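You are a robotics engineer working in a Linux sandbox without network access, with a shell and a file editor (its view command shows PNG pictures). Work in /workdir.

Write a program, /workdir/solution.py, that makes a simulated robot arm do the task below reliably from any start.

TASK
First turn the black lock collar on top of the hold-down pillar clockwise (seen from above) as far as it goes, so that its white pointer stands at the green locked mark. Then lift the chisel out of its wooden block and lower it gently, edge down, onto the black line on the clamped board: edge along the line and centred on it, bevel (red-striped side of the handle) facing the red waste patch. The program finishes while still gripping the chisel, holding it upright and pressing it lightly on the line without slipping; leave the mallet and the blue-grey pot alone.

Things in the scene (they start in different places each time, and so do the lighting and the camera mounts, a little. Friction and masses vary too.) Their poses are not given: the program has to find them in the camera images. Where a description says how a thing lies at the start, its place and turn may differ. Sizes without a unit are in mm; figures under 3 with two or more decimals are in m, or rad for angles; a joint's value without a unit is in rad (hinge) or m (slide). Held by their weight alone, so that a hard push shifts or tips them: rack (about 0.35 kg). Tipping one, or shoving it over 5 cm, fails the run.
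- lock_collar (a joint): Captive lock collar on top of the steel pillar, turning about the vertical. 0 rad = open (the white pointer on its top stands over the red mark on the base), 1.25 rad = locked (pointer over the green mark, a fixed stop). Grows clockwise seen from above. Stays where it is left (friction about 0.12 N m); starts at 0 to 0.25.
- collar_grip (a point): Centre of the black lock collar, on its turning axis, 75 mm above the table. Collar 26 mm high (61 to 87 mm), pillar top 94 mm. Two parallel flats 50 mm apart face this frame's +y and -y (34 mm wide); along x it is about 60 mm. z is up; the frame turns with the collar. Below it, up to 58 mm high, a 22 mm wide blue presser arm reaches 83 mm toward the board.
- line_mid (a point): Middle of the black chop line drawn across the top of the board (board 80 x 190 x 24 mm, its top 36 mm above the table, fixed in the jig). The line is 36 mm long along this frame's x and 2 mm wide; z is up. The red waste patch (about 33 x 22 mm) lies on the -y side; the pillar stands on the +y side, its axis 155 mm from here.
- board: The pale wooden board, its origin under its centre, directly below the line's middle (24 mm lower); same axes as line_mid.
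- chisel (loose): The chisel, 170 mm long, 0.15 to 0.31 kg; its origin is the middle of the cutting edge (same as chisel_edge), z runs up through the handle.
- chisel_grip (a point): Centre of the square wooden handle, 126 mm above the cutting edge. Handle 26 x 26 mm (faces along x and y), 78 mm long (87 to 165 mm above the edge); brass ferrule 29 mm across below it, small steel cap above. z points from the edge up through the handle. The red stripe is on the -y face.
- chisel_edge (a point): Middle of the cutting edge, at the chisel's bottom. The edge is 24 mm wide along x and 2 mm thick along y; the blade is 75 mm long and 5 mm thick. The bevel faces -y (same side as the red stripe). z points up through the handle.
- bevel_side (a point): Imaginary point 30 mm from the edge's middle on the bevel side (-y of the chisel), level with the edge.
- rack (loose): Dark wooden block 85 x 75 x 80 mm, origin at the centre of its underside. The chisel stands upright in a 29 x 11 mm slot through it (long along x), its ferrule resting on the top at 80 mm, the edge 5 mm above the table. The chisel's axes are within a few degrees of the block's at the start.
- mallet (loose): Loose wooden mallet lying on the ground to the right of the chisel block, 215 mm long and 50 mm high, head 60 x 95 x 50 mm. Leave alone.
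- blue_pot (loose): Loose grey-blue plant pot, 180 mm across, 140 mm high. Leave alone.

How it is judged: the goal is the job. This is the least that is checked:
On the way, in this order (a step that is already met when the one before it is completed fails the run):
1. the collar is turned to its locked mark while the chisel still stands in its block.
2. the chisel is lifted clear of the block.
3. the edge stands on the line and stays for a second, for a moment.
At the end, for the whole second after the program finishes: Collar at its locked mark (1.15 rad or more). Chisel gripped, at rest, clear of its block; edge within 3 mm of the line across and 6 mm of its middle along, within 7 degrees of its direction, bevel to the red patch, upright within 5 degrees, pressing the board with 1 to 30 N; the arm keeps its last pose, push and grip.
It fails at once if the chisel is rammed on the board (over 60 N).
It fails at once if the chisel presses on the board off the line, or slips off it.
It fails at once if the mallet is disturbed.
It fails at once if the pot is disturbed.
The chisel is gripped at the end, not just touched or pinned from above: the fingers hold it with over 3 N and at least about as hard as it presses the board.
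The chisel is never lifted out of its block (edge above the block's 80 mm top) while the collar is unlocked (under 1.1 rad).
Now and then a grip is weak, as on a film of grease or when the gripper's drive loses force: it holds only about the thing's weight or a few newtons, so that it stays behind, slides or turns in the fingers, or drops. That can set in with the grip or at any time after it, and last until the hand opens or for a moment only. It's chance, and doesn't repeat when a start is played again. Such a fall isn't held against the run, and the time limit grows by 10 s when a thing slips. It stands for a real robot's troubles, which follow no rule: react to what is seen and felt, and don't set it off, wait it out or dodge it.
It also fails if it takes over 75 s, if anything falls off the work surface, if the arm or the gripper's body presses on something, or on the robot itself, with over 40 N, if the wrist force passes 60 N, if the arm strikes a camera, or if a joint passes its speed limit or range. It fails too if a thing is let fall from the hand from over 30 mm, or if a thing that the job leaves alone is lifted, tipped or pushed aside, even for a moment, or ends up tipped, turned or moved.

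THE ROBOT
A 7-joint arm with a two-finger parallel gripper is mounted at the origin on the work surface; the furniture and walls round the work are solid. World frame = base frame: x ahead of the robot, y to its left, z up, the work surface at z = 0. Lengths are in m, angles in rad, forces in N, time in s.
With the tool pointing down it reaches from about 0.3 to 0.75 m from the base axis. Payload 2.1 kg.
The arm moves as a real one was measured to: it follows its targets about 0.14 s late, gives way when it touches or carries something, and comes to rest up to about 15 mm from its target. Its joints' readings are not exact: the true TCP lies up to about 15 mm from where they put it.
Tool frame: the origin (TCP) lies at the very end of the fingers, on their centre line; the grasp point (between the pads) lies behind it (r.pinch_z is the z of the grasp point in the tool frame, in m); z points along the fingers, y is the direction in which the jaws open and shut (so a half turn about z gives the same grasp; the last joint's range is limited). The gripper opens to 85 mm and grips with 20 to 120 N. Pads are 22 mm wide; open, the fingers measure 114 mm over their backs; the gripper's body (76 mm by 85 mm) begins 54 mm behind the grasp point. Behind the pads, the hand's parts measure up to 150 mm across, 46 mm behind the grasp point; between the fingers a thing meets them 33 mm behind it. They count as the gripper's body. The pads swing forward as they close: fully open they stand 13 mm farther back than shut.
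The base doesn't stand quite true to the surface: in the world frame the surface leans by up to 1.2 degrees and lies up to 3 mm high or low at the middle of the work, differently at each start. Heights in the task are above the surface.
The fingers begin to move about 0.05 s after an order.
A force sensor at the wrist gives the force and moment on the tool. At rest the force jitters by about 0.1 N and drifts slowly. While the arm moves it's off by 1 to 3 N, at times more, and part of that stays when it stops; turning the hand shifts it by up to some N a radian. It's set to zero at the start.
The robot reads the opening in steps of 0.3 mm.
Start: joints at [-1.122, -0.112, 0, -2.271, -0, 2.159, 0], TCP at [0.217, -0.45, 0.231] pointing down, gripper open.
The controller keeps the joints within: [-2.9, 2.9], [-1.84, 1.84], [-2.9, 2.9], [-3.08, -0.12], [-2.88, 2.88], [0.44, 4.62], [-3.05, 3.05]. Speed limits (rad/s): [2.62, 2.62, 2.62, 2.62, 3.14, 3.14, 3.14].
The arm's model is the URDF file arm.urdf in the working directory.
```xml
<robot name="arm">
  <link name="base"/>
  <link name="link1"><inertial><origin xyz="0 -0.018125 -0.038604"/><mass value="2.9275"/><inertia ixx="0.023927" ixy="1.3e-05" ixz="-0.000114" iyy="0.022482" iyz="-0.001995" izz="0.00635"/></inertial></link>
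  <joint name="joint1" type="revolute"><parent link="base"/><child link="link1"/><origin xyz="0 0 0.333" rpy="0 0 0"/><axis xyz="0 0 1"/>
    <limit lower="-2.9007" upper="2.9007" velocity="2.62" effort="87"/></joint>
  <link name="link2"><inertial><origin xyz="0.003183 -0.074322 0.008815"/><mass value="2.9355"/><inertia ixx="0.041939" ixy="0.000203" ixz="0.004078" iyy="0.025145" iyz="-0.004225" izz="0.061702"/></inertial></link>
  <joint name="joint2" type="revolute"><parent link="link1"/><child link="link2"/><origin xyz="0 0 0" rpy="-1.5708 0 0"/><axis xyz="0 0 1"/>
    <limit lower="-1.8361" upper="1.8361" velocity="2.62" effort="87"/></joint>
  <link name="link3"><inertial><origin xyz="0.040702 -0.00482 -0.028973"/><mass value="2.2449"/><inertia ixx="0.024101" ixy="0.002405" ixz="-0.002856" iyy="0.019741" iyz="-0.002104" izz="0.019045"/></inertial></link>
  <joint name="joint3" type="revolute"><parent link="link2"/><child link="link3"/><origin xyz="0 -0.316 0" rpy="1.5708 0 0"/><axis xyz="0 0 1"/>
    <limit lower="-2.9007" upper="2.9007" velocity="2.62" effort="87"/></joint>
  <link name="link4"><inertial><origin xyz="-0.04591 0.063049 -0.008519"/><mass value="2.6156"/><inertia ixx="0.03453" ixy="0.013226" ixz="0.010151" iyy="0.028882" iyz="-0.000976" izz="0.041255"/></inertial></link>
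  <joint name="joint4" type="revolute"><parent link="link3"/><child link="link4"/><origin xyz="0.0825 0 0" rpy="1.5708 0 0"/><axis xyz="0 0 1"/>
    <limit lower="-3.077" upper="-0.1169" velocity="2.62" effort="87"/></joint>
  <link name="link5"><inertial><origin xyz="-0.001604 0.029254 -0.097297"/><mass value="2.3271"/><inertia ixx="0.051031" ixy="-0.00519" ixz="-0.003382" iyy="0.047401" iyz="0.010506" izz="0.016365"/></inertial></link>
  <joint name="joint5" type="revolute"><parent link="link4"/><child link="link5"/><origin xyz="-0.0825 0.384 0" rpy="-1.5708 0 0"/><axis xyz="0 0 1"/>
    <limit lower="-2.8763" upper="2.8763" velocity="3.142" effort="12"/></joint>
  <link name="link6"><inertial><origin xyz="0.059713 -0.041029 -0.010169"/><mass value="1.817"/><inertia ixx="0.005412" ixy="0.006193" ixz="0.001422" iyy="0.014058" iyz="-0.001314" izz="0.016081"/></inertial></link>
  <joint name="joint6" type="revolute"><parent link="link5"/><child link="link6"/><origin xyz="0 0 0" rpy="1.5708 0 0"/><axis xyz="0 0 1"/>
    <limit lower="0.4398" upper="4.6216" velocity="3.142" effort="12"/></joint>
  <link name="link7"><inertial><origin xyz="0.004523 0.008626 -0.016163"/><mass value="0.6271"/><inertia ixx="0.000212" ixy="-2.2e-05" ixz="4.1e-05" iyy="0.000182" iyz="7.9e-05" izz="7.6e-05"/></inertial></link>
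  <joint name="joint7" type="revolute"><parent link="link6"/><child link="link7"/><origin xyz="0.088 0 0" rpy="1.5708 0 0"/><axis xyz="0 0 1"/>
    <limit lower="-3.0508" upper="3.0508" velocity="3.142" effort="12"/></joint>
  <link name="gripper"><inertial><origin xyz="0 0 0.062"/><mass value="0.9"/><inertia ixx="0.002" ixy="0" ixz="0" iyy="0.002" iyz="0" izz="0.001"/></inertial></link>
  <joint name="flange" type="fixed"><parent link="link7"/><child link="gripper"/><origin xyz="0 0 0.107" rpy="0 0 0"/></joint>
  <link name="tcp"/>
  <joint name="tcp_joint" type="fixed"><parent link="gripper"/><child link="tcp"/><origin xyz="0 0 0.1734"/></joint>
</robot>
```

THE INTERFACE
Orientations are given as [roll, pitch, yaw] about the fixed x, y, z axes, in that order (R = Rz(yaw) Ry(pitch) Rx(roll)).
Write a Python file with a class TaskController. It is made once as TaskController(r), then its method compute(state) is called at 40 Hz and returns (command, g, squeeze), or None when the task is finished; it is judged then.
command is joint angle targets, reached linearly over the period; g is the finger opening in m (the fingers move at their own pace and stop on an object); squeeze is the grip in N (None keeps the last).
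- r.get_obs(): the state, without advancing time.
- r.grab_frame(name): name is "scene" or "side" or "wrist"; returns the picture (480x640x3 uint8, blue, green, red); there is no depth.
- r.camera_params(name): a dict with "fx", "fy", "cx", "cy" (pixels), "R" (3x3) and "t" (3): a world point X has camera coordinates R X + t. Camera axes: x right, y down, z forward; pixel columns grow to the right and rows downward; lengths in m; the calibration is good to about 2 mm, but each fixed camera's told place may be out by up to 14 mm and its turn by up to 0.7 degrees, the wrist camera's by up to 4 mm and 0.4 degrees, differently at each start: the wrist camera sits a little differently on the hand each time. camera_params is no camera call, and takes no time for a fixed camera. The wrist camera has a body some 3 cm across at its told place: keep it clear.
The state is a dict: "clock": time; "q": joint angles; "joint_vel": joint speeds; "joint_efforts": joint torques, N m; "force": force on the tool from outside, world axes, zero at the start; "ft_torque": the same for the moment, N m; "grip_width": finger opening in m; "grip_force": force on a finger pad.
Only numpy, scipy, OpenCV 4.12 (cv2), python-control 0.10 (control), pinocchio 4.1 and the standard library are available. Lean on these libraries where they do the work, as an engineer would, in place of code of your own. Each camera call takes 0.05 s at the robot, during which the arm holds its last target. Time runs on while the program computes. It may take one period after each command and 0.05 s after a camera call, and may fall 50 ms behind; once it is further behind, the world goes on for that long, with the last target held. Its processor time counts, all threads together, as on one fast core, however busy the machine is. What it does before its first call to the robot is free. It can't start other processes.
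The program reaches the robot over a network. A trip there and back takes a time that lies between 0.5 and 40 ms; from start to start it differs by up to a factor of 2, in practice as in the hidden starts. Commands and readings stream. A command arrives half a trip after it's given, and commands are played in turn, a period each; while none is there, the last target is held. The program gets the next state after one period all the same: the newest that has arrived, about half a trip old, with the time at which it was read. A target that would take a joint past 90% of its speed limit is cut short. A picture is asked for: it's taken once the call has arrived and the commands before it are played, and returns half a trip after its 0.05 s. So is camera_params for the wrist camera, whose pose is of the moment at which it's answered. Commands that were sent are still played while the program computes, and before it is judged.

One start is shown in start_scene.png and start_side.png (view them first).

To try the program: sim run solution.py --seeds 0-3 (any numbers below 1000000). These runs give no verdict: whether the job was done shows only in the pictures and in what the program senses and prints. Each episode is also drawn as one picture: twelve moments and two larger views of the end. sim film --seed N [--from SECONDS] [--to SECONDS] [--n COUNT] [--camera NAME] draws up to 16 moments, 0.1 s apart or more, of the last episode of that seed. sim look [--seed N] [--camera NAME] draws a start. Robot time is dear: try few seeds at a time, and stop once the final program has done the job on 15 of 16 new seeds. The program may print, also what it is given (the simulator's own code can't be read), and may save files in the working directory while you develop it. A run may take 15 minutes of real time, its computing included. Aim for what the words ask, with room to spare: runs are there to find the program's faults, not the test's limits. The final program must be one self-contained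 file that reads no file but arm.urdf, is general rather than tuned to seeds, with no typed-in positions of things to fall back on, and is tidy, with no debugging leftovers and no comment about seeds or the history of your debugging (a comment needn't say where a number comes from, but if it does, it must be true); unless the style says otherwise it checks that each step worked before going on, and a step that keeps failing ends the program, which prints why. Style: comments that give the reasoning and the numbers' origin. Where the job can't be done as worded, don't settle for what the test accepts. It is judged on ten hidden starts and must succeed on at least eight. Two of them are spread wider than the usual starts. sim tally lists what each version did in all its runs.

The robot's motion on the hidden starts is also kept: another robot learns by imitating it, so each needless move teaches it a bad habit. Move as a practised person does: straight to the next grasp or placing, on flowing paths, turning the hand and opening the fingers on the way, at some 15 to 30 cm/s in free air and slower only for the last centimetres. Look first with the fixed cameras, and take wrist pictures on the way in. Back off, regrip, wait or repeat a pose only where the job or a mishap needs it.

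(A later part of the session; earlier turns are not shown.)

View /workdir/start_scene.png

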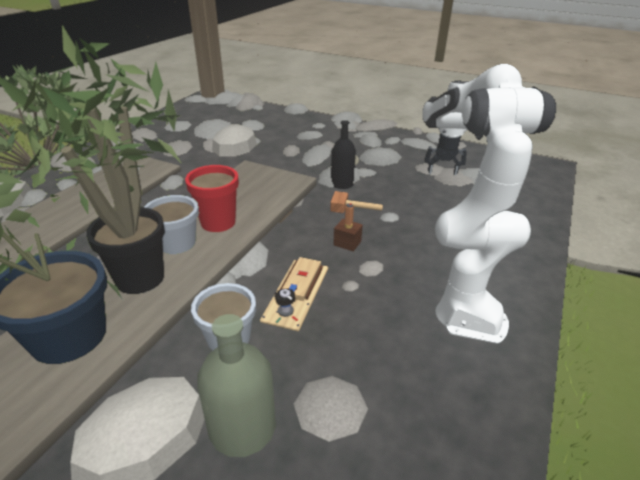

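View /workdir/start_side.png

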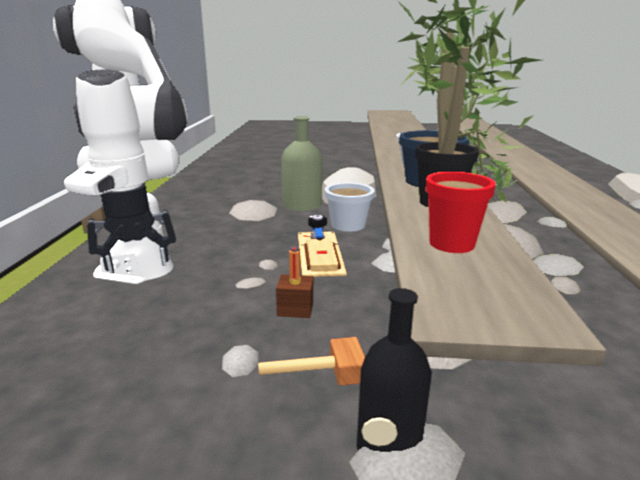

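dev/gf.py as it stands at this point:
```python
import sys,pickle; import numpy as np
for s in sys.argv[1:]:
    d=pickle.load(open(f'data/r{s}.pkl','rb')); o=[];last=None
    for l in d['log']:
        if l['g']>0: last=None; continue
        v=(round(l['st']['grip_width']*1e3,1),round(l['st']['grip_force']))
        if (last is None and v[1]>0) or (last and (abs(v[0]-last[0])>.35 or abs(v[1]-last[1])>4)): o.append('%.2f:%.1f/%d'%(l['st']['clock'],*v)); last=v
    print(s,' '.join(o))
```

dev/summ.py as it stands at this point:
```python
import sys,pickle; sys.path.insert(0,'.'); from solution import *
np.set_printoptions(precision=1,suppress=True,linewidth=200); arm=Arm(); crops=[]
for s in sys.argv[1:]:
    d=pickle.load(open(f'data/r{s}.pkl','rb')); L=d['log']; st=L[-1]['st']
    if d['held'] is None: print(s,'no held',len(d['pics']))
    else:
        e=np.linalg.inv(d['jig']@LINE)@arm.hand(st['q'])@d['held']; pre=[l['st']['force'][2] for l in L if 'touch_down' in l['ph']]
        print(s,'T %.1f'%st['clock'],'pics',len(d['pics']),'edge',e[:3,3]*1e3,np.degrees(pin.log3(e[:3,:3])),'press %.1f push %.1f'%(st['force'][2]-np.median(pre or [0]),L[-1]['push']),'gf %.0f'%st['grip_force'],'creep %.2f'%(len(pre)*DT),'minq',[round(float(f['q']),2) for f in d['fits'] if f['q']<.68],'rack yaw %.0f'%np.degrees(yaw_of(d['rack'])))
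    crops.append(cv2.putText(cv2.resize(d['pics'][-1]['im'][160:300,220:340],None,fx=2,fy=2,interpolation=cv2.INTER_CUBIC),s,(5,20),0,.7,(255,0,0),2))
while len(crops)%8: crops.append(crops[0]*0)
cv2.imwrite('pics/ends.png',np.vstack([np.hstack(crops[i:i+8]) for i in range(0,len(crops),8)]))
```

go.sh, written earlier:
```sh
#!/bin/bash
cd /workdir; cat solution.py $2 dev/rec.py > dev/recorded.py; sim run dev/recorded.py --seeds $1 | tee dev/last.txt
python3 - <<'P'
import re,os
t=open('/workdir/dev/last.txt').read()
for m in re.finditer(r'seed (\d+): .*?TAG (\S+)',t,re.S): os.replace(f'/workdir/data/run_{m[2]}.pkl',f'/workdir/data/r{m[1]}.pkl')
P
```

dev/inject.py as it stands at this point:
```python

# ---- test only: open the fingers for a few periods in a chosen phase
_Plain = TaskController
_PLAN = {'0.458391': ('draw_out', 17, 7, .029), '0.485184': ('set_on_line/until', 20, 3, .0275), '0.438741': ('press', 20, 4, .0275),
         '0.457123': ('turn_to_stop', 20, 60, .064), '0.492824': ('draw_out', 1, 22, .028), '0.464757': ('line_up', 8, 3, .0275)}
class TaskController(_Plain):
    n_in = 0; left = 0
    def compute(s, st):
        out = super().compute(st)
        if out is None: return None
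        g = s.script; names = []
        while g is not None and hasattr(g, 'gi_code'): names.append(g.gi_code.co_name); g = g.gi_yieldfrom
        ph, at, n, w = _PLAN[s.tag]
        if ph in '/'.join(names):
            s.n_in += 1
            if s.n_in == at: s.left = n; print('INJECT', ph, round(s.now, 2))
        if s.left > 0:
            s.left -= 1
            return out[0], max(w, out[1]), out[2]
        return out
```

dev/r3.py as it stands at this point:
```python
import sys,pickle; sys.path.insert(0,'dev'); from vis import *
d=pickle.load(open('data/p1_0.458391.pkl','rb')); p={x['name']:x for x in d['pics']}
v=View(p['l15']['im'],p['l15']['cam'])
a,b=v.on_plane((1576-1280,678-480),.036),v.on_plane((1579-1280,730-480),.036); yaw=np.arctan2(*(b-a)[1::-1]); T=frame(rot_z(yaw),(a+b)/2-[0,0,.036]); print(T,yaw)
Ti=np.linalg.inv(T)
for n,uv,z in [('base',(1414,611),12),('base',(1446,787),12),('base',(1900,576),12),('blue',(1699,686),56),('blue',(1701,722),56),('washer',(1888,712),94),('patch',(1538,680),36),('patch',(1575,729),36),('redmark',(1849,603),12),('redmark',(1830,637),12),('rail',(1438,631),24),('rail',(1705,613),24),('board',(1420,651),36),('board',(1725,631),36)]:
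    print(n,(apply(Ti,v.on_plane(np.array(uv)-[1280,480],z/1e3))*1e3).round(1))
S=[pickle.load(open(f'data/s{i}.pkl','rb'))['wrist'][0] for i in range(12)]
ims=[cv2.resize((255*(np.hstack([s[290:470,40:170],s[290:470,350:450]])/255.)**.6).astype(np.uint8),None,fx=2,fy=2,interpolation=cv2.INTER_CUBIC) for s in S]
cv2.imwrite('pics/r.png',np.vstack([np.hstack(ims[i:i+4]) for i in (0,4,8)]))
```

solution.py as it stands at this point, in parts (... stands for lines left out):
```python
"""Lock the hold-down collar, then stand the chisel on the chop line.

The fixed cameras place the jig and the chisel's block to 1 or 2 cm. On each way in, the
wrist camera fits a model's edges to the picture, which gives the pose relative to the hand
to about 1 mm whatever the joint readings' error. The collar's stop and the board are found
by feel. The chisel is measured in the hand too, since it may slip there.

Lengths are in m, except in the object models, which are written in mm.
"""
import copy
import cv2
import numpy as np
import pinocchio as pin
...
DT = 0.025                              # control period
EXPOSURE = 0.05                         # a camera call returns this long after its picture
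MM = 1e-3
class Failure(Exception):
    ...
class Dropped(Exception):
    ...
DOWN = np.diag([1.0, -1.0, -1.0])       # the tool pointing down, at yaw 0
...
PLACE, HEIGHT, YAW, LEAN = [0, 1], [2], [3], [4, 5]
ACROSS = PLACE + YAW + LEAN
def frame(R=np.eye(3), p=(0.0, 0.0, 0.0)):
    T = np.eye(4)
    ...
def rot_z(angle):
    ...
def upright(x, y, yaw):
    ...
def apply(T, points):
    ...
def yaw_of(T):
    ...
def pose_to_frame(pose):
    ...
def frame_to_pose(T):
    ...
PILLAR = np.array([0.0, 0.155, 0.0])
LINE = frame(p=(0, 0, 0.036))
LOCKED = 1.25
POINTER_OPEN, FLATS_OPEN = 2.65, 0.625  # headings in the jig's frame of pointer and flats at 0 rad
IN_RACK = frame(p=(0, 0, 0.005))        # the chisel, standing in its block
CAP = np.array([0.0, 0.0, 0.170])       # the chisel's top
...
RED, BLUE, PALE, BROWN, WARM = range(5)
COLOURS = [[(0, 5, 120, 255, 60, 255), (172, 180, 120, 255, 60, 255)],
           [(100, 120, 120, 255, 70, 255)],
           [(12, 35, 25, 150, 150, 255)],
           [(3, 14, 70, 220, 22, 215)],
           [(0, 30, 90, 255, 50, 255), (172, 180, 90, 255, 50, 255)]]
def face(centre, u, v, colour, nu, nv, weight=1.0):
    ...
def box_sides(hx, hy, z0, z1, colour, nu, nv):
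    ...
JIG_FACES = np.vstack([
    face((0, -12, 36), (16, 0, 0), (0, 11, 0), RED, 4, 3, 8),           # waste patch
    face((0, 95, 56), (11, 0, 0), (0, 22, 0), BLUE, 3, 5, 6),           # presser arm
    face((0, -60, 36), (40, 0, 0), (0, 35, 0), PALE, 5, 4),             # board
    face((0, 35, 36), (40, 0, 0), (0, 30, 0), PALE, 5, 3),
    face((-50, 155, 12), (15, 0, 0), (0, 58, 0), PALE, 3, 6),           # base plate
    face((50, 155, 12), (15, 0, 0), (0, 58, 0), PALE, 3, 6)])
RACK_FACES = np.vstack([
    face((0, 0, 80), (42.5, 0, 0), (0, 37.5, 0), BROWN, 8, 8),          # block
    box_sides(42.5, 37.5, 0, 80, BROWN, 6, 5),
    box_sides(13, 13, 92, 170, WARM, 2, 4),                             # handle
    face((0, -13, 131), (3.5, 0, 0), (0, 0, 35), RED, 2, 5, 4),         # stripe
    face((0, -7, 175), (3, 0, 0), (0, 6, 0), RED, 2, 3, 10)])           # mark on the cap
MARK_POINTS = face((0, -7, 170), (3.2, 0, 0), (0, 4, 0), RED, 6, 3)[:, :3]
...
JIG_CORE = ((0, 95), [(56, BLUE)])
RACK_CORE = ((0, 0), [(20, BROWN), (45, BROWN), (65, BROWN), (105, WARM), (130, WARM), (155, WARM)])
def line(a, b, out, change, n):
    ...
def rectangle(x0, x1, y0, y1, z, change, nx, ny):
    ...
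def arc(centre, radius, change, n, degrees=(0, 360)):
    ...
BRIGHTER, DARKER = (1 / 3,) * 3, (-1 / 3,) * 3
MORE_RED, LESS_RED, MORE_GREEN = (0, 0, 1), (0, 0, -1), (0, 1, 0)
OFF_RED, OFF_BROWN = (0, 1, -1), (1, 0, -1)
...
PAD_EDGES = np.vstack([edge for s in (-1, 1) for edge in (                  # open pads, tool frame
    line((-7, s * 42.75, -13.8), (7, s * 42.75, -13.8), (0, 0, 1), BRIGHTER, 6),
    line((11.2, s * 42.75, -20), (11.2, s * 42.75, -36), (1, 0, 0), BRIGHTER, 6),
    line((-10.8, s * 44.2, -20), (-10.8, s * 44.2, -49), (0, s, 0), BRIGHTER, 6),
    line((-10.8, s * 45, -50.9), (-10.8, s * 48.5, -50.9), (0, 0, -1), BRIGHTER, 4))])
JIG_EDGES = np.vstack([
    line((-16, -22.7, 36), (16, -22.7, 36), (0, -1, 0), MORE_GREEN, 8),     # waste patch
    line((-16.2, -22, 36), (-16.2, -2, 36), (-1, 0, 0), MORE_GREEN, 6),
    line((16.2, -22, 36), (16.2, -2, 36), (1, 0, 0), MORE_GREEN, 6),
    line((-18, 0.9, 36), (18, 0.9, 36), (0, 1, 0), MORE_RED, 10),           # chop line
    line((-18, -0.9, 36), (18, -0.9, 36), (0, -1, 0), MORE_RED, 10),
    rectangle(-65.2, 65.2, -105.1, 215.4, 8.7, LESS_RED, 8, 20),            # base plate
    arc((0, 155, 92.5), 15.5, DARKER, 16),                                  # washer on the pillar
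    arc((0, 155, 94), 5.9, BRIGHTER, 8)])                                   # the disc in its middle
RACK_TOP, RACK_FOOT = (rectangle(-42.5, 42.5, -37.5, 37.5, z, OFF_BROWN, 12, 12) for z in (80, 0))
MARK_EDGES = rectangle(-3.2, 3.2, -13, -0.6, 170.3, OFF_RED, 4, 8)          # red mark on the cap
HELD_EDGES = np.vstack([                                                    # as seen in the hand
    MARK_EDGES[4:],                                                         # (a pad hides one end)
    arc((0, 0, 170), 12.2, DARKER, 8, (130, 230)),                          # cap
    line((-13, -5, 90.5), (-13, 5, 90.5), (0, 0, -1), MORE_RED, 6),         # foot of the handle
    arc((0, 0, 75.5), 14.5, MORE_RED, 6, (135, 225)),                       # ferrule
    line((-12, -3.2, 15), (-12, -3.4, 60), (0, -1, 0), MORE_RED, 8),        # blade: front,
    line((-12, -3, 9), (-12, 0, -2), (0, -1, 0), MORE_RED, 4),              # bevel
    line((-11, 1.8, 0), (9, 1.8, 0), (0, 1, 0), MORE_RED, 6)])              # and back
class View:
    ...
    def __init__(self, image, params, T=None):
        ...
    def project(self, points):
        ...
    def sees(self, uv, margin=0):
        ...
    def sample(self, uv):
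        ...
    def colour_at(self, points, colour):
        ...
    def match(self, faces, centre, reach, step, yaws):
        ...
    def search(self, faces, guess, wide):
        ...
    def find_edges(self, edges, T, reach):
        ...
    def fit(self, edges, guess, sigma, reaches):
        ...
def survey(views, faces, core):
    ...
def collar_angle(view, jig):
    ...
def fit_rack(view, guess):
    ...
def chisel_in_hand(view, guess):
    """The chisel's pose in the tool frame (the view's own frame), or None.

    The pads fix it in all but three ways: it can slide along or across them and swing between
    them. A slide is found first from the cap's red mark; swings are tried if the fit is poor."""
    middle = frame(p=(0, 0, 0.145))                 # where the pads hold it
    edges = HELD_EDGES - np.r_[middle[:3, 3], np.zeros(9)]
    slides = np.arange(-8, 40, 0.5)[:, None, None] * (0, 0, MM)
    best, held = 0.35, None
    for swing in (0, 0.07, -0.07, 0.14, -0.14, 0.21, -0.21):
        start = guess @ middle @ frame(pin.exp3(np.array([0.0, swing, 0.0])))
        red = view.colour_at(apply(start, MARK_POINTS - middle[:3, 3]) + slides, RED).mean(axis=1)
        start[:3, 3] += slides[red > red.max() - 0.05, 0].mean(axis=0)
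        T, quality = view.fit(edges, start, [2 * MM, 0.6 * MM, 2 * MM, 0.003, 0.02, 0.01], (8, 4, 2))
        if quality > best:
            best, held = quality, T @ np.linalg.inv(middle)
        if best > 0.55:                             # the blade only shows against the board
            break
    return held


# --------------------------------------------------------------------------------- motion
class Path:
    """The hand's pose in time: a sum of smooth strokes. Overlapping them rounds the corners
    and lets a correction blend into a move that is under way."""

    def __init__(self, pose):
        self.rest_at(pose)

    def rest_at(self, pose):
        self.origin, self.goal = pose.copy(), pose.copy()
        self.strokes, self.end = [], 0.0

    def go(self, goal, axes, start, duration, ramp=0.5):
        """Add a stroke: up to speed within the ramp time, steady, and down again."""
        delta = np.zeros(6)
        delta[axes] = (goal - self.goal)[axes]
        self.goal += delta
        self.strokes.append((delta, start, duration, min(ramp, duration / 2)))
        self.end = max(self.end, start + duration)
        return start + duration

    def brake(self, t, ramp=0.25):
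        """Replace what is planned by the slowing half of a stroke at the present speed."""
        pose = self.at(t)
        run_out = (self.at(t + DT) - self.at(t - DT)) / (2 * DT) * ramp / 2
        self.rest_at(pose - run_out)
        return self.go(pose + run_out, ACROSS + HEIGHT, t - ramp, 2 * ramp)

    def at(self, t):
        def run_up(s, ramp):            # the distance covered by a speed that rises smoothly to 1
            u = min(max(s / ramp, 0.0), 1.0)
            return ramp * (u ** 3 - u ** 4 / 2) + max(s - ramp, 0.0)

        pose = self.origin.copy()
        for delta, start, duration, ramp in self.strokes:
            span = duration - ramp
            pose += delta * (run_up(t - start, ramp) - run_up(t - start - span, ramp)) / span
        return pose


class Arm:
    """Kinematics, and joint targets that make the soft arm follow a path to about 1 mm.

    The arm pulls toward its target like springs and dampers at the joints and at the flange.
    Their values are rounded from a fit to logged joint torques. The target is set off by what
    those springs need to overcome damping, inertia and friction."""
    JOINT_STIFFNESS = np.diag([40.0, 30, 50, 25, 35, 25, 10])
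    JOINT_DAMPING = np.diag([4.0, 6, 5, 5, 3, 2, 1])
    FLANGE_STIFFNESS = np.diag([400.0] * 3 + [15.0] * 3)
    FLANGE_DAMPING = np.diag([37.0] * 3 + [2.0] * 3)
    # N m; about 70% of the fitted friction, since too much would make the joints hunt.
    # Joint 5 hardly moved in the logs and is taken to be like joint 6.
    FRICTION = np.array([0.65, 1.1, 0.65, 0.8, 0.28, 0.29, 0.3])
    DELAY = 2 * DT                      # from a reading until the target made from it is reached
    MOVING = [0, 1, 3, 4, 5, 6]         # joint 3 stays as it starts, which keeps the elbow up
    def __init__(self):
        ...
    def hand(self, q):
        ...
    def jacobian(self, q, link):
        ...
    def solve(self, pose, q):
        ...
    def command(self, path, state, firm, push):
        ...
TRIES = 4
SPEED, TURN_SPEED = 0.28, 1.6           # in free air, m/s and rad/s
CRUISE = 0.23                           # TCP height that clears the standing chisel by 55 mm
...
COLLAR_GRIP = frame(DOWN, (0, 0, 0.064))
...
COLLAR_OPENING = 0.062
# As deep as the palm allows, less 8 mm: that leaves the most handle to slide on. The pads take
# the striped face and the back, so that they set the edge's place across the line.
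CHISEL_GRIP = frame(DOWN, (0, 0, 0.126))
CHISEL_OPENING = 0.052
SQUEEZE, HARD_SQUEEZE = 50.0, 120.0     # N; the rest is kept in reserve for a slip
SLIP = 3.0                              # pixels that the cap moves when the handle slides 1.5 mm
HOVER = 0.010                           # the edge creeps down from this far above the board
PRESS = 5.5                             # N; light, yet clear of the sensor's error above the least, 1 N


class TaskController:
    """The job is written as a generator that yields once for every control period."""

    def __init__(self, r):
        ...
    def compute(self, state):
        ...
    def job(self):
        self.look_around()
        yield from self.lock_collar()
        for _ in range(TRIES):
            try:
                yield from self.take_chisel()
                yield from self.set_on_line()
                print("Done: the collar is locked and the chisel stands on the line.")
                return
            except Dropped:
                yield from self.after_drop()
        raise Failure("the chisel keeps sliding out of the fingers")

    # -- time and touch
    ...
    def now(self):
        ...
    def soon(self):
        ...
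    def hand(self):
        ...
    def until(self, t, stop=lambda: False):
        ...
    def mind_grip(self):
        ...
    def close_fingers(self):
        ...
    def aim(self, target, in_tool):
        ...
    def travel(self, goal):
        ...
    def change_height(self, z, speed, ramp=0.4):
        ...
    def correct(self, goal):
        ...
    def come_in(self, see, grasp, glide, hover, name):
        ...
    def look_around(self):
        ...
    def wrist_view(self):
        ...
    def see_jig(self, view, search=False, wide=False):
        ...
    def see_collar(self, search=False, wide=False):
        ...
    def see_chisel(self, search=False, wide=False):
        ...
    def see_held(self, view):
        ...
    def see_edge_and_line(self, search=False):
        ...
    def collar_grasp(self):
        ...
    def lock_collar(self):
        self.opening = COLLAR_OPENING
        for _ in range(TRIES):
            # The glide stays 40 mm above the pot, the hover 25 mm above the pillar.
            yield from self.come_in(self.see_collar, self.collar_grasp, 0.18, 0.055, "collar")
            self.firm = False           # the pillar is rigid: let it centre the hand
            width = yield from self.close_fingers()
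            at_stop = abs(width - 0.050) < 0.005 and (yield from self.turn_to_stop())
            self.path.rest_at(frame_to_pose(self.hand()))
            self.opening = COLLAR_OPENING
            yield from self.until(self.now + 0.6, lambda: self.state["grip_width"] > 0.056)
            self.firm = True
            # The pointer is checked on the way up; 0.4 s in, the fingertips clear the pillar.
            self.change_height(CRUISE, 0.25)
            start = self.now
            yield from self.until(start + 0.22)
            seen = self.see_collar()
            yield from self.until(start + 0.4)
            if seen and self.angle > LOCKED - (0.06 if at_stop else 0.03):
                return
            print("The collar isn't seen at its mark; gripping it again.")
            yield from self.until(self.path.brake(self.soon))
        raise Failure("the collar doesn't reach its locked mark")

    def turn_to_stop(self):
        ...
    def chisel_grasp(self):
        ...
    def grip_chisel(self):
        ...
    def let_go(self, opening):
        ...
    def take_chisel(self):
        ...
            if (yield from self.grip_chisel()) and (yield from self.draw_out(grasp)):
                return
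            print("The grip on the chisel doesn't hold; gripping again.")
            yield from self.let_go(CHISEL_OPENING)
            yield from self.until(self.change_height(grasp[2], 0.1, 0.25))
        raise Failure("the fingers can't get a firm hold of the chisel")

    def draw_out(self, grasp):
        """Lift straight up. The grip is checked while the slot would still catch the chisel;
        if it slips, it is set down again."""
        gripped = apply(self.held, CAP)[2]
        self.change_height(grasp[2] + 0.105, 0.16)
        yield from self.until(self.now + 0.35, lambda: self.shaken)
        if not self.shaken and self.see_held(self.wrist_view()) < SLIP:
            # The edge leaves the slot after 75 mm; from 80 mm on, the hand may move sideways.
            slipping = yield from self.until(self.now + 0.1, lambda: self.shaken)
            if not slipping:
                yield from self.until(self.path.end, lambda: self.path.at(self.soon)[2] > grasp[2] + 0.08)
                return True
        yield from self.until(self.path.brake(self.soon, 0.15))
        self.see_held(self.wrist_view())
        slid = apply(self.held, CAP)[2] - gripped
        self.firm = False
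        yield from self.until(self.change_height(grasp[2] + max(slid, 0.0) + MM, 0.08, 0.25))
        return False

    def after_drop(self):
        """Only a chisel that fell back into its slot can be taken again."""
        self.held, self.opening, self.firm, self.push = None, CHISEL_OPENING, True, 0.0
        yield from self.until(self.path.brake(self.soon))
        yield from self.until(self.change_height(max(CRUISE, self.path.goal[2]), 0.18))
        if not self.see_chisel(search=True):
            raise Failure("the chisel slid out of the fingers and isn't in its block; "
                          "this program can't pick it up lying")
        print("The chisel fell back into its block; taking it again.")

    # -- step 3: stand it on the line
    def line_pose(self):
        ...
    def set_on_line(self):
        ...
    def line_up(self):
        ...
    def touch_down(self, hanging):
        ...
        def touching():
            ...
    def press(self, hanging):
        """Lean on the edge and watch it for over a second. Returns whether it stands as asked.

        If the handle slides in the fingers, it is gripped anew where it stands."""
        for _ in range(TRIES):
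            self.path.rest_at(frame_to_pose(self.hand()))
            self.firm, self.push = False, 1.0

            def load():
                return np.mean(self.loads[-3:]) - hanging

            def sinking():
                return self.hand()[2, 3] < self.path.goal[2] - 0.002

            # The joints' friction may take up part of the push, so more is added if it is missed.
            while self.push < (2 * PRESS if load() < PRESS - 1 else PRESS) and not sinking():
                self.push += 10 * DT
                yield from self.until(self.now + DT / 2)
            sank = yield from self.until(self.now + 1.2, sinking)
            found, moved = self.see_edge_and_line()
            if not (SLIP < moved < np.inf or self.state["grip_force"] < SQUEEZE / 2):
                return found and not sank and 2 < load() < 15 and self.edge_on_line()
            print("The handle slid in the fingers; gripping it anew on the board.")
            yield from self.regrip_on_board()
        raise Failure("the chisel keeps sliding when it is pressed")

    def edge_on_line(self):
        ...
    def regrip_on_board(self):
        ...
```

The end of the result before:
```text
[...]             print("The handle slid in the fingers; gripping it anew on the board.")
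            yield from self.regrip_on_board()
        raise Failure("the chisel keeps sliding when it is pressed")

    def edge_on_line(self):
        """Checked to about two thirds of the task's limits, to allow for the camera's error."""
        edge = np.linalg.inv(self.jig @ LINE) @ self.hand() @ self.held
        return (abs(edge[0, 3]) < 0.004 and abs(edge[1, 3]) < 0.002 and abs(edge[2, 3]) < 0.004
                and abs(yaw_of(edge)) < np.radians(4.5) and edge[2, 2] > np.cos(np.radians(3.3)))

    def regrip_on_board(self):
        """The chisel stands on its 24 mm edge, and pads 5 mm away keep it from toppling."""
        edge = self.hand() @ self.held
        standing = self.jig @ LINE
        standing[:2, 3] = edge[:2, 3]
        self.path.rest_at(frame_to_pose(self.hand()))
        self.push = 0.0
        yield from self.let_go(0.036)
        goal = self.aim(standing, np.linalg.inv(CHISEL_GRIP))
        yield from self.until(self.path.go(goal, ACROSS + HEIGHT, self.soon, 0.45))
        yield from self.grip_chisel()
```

```bash
cd /workdir; python3 - <<'E'
s=open('solution.py').read()
def rep(a,b):
    global s
    assert s.count(a)==1,(s.count(a),a); s=s.replace(a,b)
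a=s.index("    def draw_out"); b=s.index("    def after_drop")
s=s[:a]+'''    def draw_out(self, grasp):
        """Lift straight up, with a look at the grip on the way. Returns whether the chisel is out.

        One that slips while its blade is still in the slot is set down again."""
        gripped = apply(self.held, CAP)[2]
        top = grasp[2] + 0.105          # the edge leaves the slot after 75 mm
        self.change_height(top, 0.16)
        yield from self.until(self.now + 0.35, lambda: self.shaken)
        if not self.shaken and self.see_held(self.wrist_view()) < SLIP:
            # The move to the board may blend in once the edge is 5 mm clear.
            yield from self.until(self.path.end,
                                  lambda: self.shaken or self.path.at(self.soon)[2] > grasp[2] + 0.08)
            if not self.shaken:
                return True
        yield from self.until(self.path.brake(self.soon, 0.15))
        self.see_held(self.wrist_view())
        slid = max(apply(self.held, CAP)[2] - gripped, 0.0)
        if self.path.goal[2] - slid > grasp[2] + 0.072:
            yield from self.until(self.change_height(top + slid, 0.16) - 0.3)
            return True
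        self.firm = False
        yield from self.until(self.change_height(grasp[2] + slid + MM, 0.08, 0.25))
        return False

'''+s[b:]
rep('''        for _ in range(TRIES):
            self.path.rest_at(frame_to_pose(self.hand()))
            self.firm, self.push = False, 1.0

            def load():
                return np.mean(self.loads[-3:]) - hanging

            def sinking():
                return self.hand()[2, 3] < self.path.goal[2] - 0.002

''','''        def load():
            return np.mean(self.loads[-3:]) - hanging

        def sinking():
            return self.hand()[2, 3] < self.path.goal[2] - 0.002

        for _ in range(TRIES):
            self.path.rest_at(frame_to_pose(self.hand()))
            self.firm, self.push = False, 1.0
''')
rep("so more is added if it is missed.","so more is added if the load is short.")
rep("# N; light, yet clear of the sensor's error above the least, 1 N","# N; light, but still over 1 N if the sensor is 3 N out")
rep("to 1 or 2 cm.","to within 3 cm.")
rep('''    Their values are rounded from a fit to logged joint torques. The target is set off by what
    those springs need to overcome damping, inertia and friction."""''','''    The values are round figures that agree with a fit to logged joint torques; those of joints
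    3 and 5, which hardly moved in the logs, are estimates. The target is set off by what the
    springs need to overcome damping, inertia and friction."""''')
rep("    # Joint 5 hardly moved in the logs and is taken to be like joint 6.\n","")
open('solution.py','w').write(s)
s=open('dev/inject.py').read()
s=s.replace("('draw_out', 17, 7, .029)","('draw_out', 19, 2, .0275)")
open('dev/inject.py','w').write(s)
E
dev/go.sh 3 dev/inject.py | grep -v -e TAG -e drawn -e printed; python3 dev/gf.py 3; python3 dev/summ.py 3
md5sum solution.py; dev/go.sh 300-307 | grep -v -e TAG -e drawn -e printed | sed 's/(forces.*limit)//'; S=$(seq 300 307); python3 dev/summ.py $S; python3 dev/gf.py $S
```

View /workdir/pics/ends.png

```text
seed 3: ran (18.73 s, 0.24 s of it while the program computed)
  peaks (forces smoothed over 0.04 s; joint_speed as a share of its limit): {'wrist_N': 15.73, 'joint_speed': 0.4}
    INJECT draw_out 10.35
    The grip on the chisel doesn't hold; gripping again.
    Done: the collar is locked and the chisel stands on the line.
1 run
3 4.47:49.2/43 4.50:49.0/59 9.70:27.5/1 9.72:25.6/49 10.30:25.6/43 10.40:25.6/41 10.43:27.0/0 10.45:27.5/0 10.47:25.3/28 10.50:23.4/120 12.28:27.5/1 12.30:25.6/50
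3 T 17.4 pics 14 edge [1.2 0.2 0.8] [ 0.3 -0.   0.1] press 5.5 push 5.5 gf 50 creep 0.73 minq [0.44, 0.64, 0.62, 0.66, 0.64] rack yaw 17
397a159e73253b6310d51496cf89d764  solution.py
seed 300: ran (15.62 s, 0.28 s of it while the program computed)
  peaks : {'wrist_N': 13.92, 'joint_speed': 0.5}
    Done: the collar is locked and the chisel stands on the line.
seed 301: ran (16.87 s, 0.23 s of it while the program computed)
  peaks : {'wrist_N': 15.71, 'joint_speed': 0.35}
    Done: the collar is locked and the chisel stands on the line.
seed 302: ran (17.43 s, 0.23 s of it while the program computed)
  peaks : {'wrist_N': 14.45, 'joint_speed': 0.38}
    Done: the collar is locked and the chisel stands on the line.
seed 303: ran (16.43 s, 0.24 s of it while the program computed)
  peaks : {'wrist_N': 15.67, 'joint_speed': 0.35}
    Done: the collar is locked and the chisel stands on the line.
seed 304: ran (16.98 s, 0.28 s of it while the program computed)
  peaks : {'wrist_N': 10.55, 'joint_speed': 0.35}
    Done: the collar is locked and the chisel stands on the line.
seed 305: ran (17.75 s, 0.23 s of it while the program computed)
  peaks : {'wrist_N': 9.81, 'joint_speed': 0.35}
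    Done: the collar is locked and the chisel stands on the line.
seed 306: ran (15.62 s, 0.23 s of it while the program computed)
  peaks : {'wrist_N': 12.04, 'joint_speed': 0.4}
    Done: the collar is locked and the chisel stands on the line.
seed 307: ran (17.59 s, 0.23 s of it while the program computed)
  peaks : {'wrist_N': 13.16, 'joint_speed': 0.35}
    Done: the collar is locked and the chisel stands on the line.
8 run
300 T 14.2 pics 11 edge [ 0.9 -0.7  0.3] [-0.4  0.  -0.3] press 6.4 push 5.5 gf 50 creep 0.75 minq [0.59, 0.6] rack yaw 28
301 T 15.5 pics 11 edge [ 0.6 -0.3  0. ] [-0.2 -0.4 -0.1] press 5.7 push 5.5 gf 50 creep 0.73 minq [0.53, 0.6, 0.59, 0.59] rack yaw -37
302 T 16.1 pics 11 edge [ 0.8 -0.3  0.8] [-0.3  0.3 -0.5] press 5.8 push 5.8 gf 50 creep 0.70 minq [0.59, 0.6] rack yaw 42
303 T 15.1 pics 11 edge [ 0.6 -0.   0.2] [-0.4  0.1 -0.3] press 5.8 push 5.5 gf 50 creep 0.75 minq [0.56, 0.54, 0.59, 0.59] rack yaw -23
304 T 15.6 pics 11 edge [ 0.5 -1.3 -0. ] [-0.5  0.4  0.3] press 5.9 push 5.5 gf 50 creep 0.75 minq [0.59, 0.62] rack yaw -26
305 T 16.4 pics 11 edge [ 1.3 -0.9  0.4] [-0.2  0.6 -0.2] press 5.5 push 5.5 gf 50 creep 0.70 minq [0.56, 0.6, 0.62] rack yaw -51
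306 T 14.2 pics 11 edge [ 0.5 -1.   0.7] [ 0.   0.1 -0.1] press 6.2 push 5.5 gf 50 creep 0.73 minq [0.67, 0.59, 0.59] rack yaw -54
307 T 16.2 pics 11 edge [ 0.7 -0.1  0.7] [-0.7 -0.1 -0.1] press 5.9 push 5.5 gf 50 creep 0.73 minq [0.27, 0.59, 0.59] rack yaw -40
300 4.52:52.5/4 4.54:49.2/42 4.57:49.0/58 9.29:27.5/1 9.32:25.6/49
301 4.69:52.5/7 4.72:49.2/41 4.74:49.0/58 10.09:25.6/49
302 4.61:49.2/43 4.63:49.0/58 10.46:25.6/49
303 4.35:49.2/43 4.38:49.0/59 9.70:27.5/2 9.72:25.6/49
304 4.43:49.2/47 4.46:49.0/56 10.11:27.5/2 10.13:25.6/49
305 4.92:49.2/45 4.94:49.0/56 10.84:25.6/49
306 4.52:49.2/45 4.54:49.0/57 9.27:27.5/1 9.29:25.6/49
307 4.89:52.5/3 4.92:49.2/43 4.94:49.0/58 10.67:25.6/50
```

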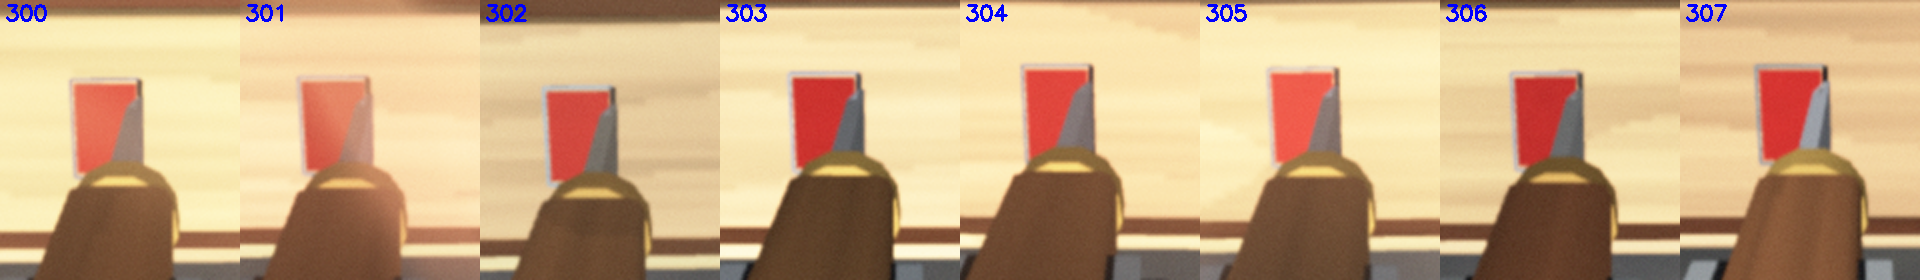

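```bash
cd /workdir; md5sum solution.py; sim run solution.py --seeds 308-315 | tee dev/last.txt | grep -v -e printed -e drawn | sed 's/(forces.*limit)//'; python3 - <<'E'
import re,cv2,numpy as np
f=re.findall(r'picture: (\S+)',open('dev/last.txt').read()); ims=[]
for p in f:
    a=cv2.imread(p); w=a[675:,:600]; s=a[675:,600:]
    ims.append(cv2.putText(np.vstack([cv2.resize(w[90:330,200:600],(480,288)),cv2.resize(s[60:400,160:500],(480,480))]),p[-7:-4],(5,20),0,.7,(0,255,0),2))
cv2.imwrite('pics/r.png',np.vstack([np.hstack(ims[:4]),np.hstack(ims[4:])]))
E
sim tally | tail -30
```

View /workdir/pics/r.png

```text
397a159e73253b6310d51496cf89d764  solution.py
seed 308: ran (16.35 s, 0.23 s of it while the program computed)
  peaks : {'wrist_N': 12.07, 'joint_speed': 0.4}
    Done: the collar is locked and the chisel stands on the line.
seed 309: ran (16.2 s, 0.23 s of it while the program computed)
  peaks : {'wrist_N': 12.12, 'joint_speed': 0.43}
    Done: the collar is locked and the chisel stands on the line.
seed 310: ran (17.47 s, 0.23 s of it while the program computed)
  peaks : {'wrist_N': 8.94, 'joint_speed': 0.35}
    Done: the collar is locked and the chisel stands on the line.
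seed 311: ran (17.92 s, 0.23 s of it while the program computed)
  peaks : {'wrist_N': 16.36, 'joint_speed': 0.35}
    Done: the collar is locked and the chisel stands on the line.
seed 312: ran (18.07 s, 0.23 s of it while the program computed)
  peaks : {'wrist_N': 8.92, 'joint_speed': 0.37}
    Done: the collar is locked and the chisel stands on the line.
seed 313: ran (17.85 s, 0.23 s of it while the program computed)
  peaks : {'wrist_N': 9.08, 'joint_speed': 0.35}
    Done: the collar is locked and the chisel stands on the line.
seed 314: ran (17.22 s, 0.23 s of it while the program computed)
  peaks : {'wrist_N': 13.25, 'joint_speed': 0.35}
    Done: the collar is locked and the chisel stands on the line.
seed 315: ran (16.6 s, 0.23 s of it while the program computed)
  peaks : {'wrist_N': 13.28, 'joint_speed': 0.35}
    Done: the collar is locked and the chisel stands on the line.
8 run
versions 1-2: 14 runs
version 3, dev/recorded.py: 1 runs, on seeds 3; peak wrist force 15 N, highest fall 0 mm, largest shift of a thing to be left alone 0 mm
version 4, dev/recorded.py: 5 runs, on seeds 0-2,4-5; peak wrist force 15 N, highest fall 0 mm, largest shift of a thing to be left alone 0 mm
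version 5, dev/recorded.py: 6 runs, on seeds 6-11; peak wrist force 16 N, highest fall 0 mm, largest shift of a thing to be left alone 0 mm
version 6, dev/recorded.py: 6 runs, on seeds 3,5-6,8-10; peak wrist force 17 N, highest fall 16 mm, largest shift of a thing to be left alone 0 mm
version 7, dev/recorded.py: 1 runs, on seeds 3; peak wrist force 16 N, highest fall 1 mm, largest shift of a thing to be left alone 0 mm
version 8, dev/recorded.py: 1 runs, on seeds 3; peak wrist force 16 N, highest fall 24 mm, largest shift of a thing to be left alone 0 mm
version 9, dev/recorded.py: 8 runs, on seeds 100-107; peak wrist force 16 N, highest fall 0 mm, largest shift of a thing to be left alone 0 mm
version 10, dev/recorded.py: 8 runs, on seeds 200-207; peak wrist force 15 N, highest fall 0 mm, largest shift of a thing to be left alone 0 mm
version 11, dev/recorded.py: 1 runs, on seeds 205; peak wrist force 15 N, highest fall 0 mm, largest shift of a thing to be left alone 0 mm
version 12, dev/recorded.py: 1 runs, on seeds 3; peak wrist force 16 N, highest fall 2 mm, largest shift of a thing to be left alone 0 mm
version 13, dev/recorded.py: 8 runs, on seeds 300-307; peak wrist force 16 N, highest fall 0 mm, largest shift of a thing to be left alone 0 mm
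version 14, solution.py as it stands: 8 runs, on seeds 308-315; peak wrist force 16 N, highest fall 0 mm, largest shift of a thing to be left alone 0 mm
```

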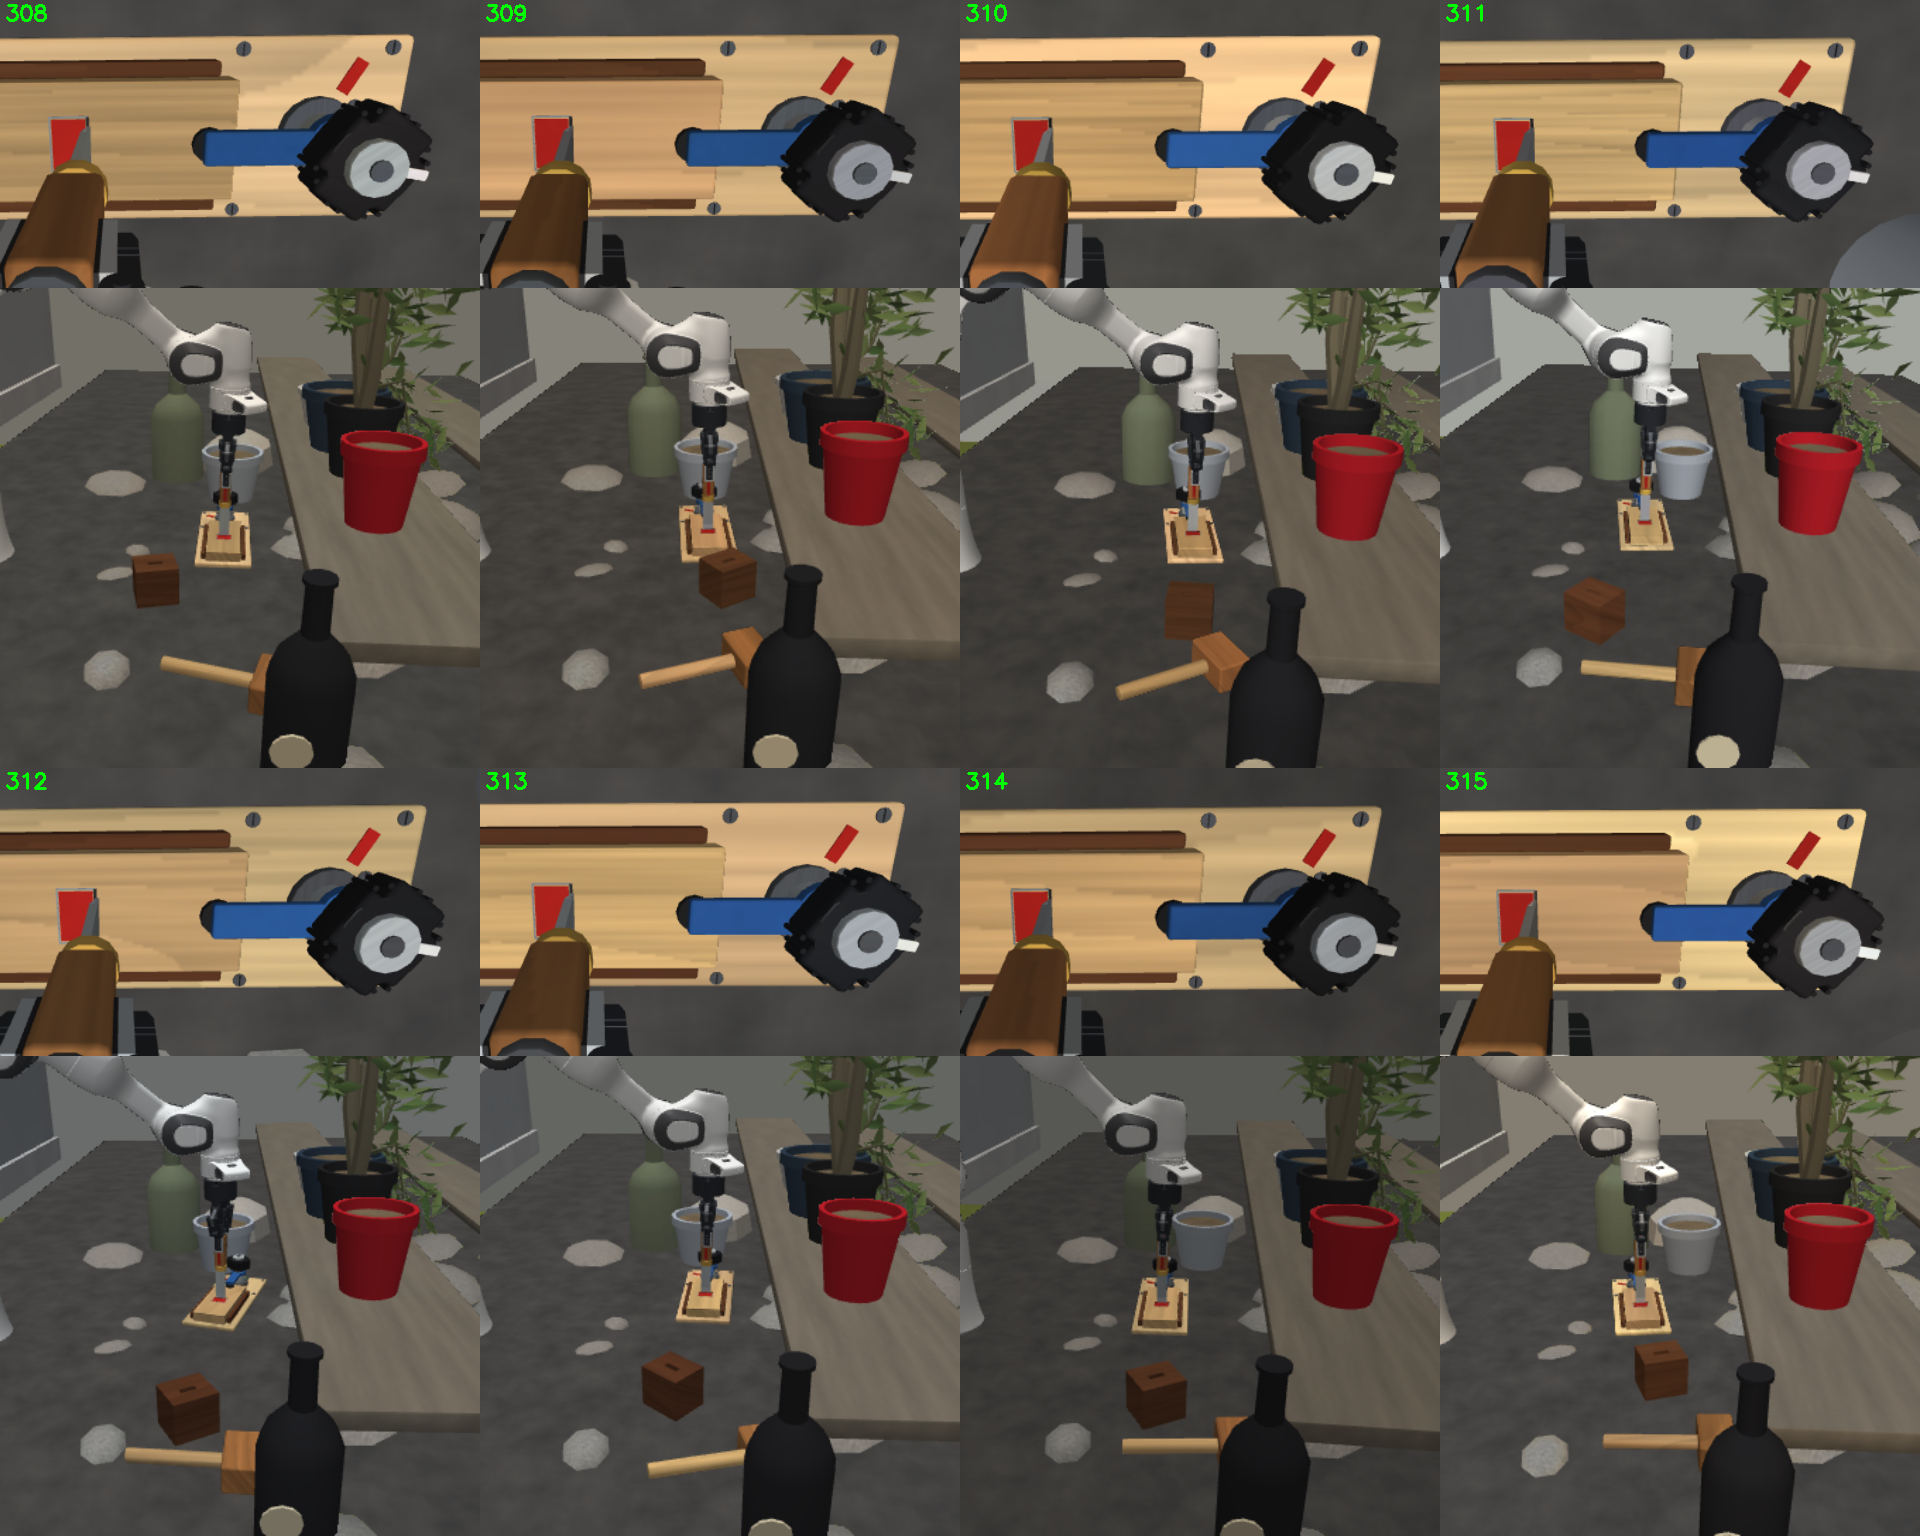

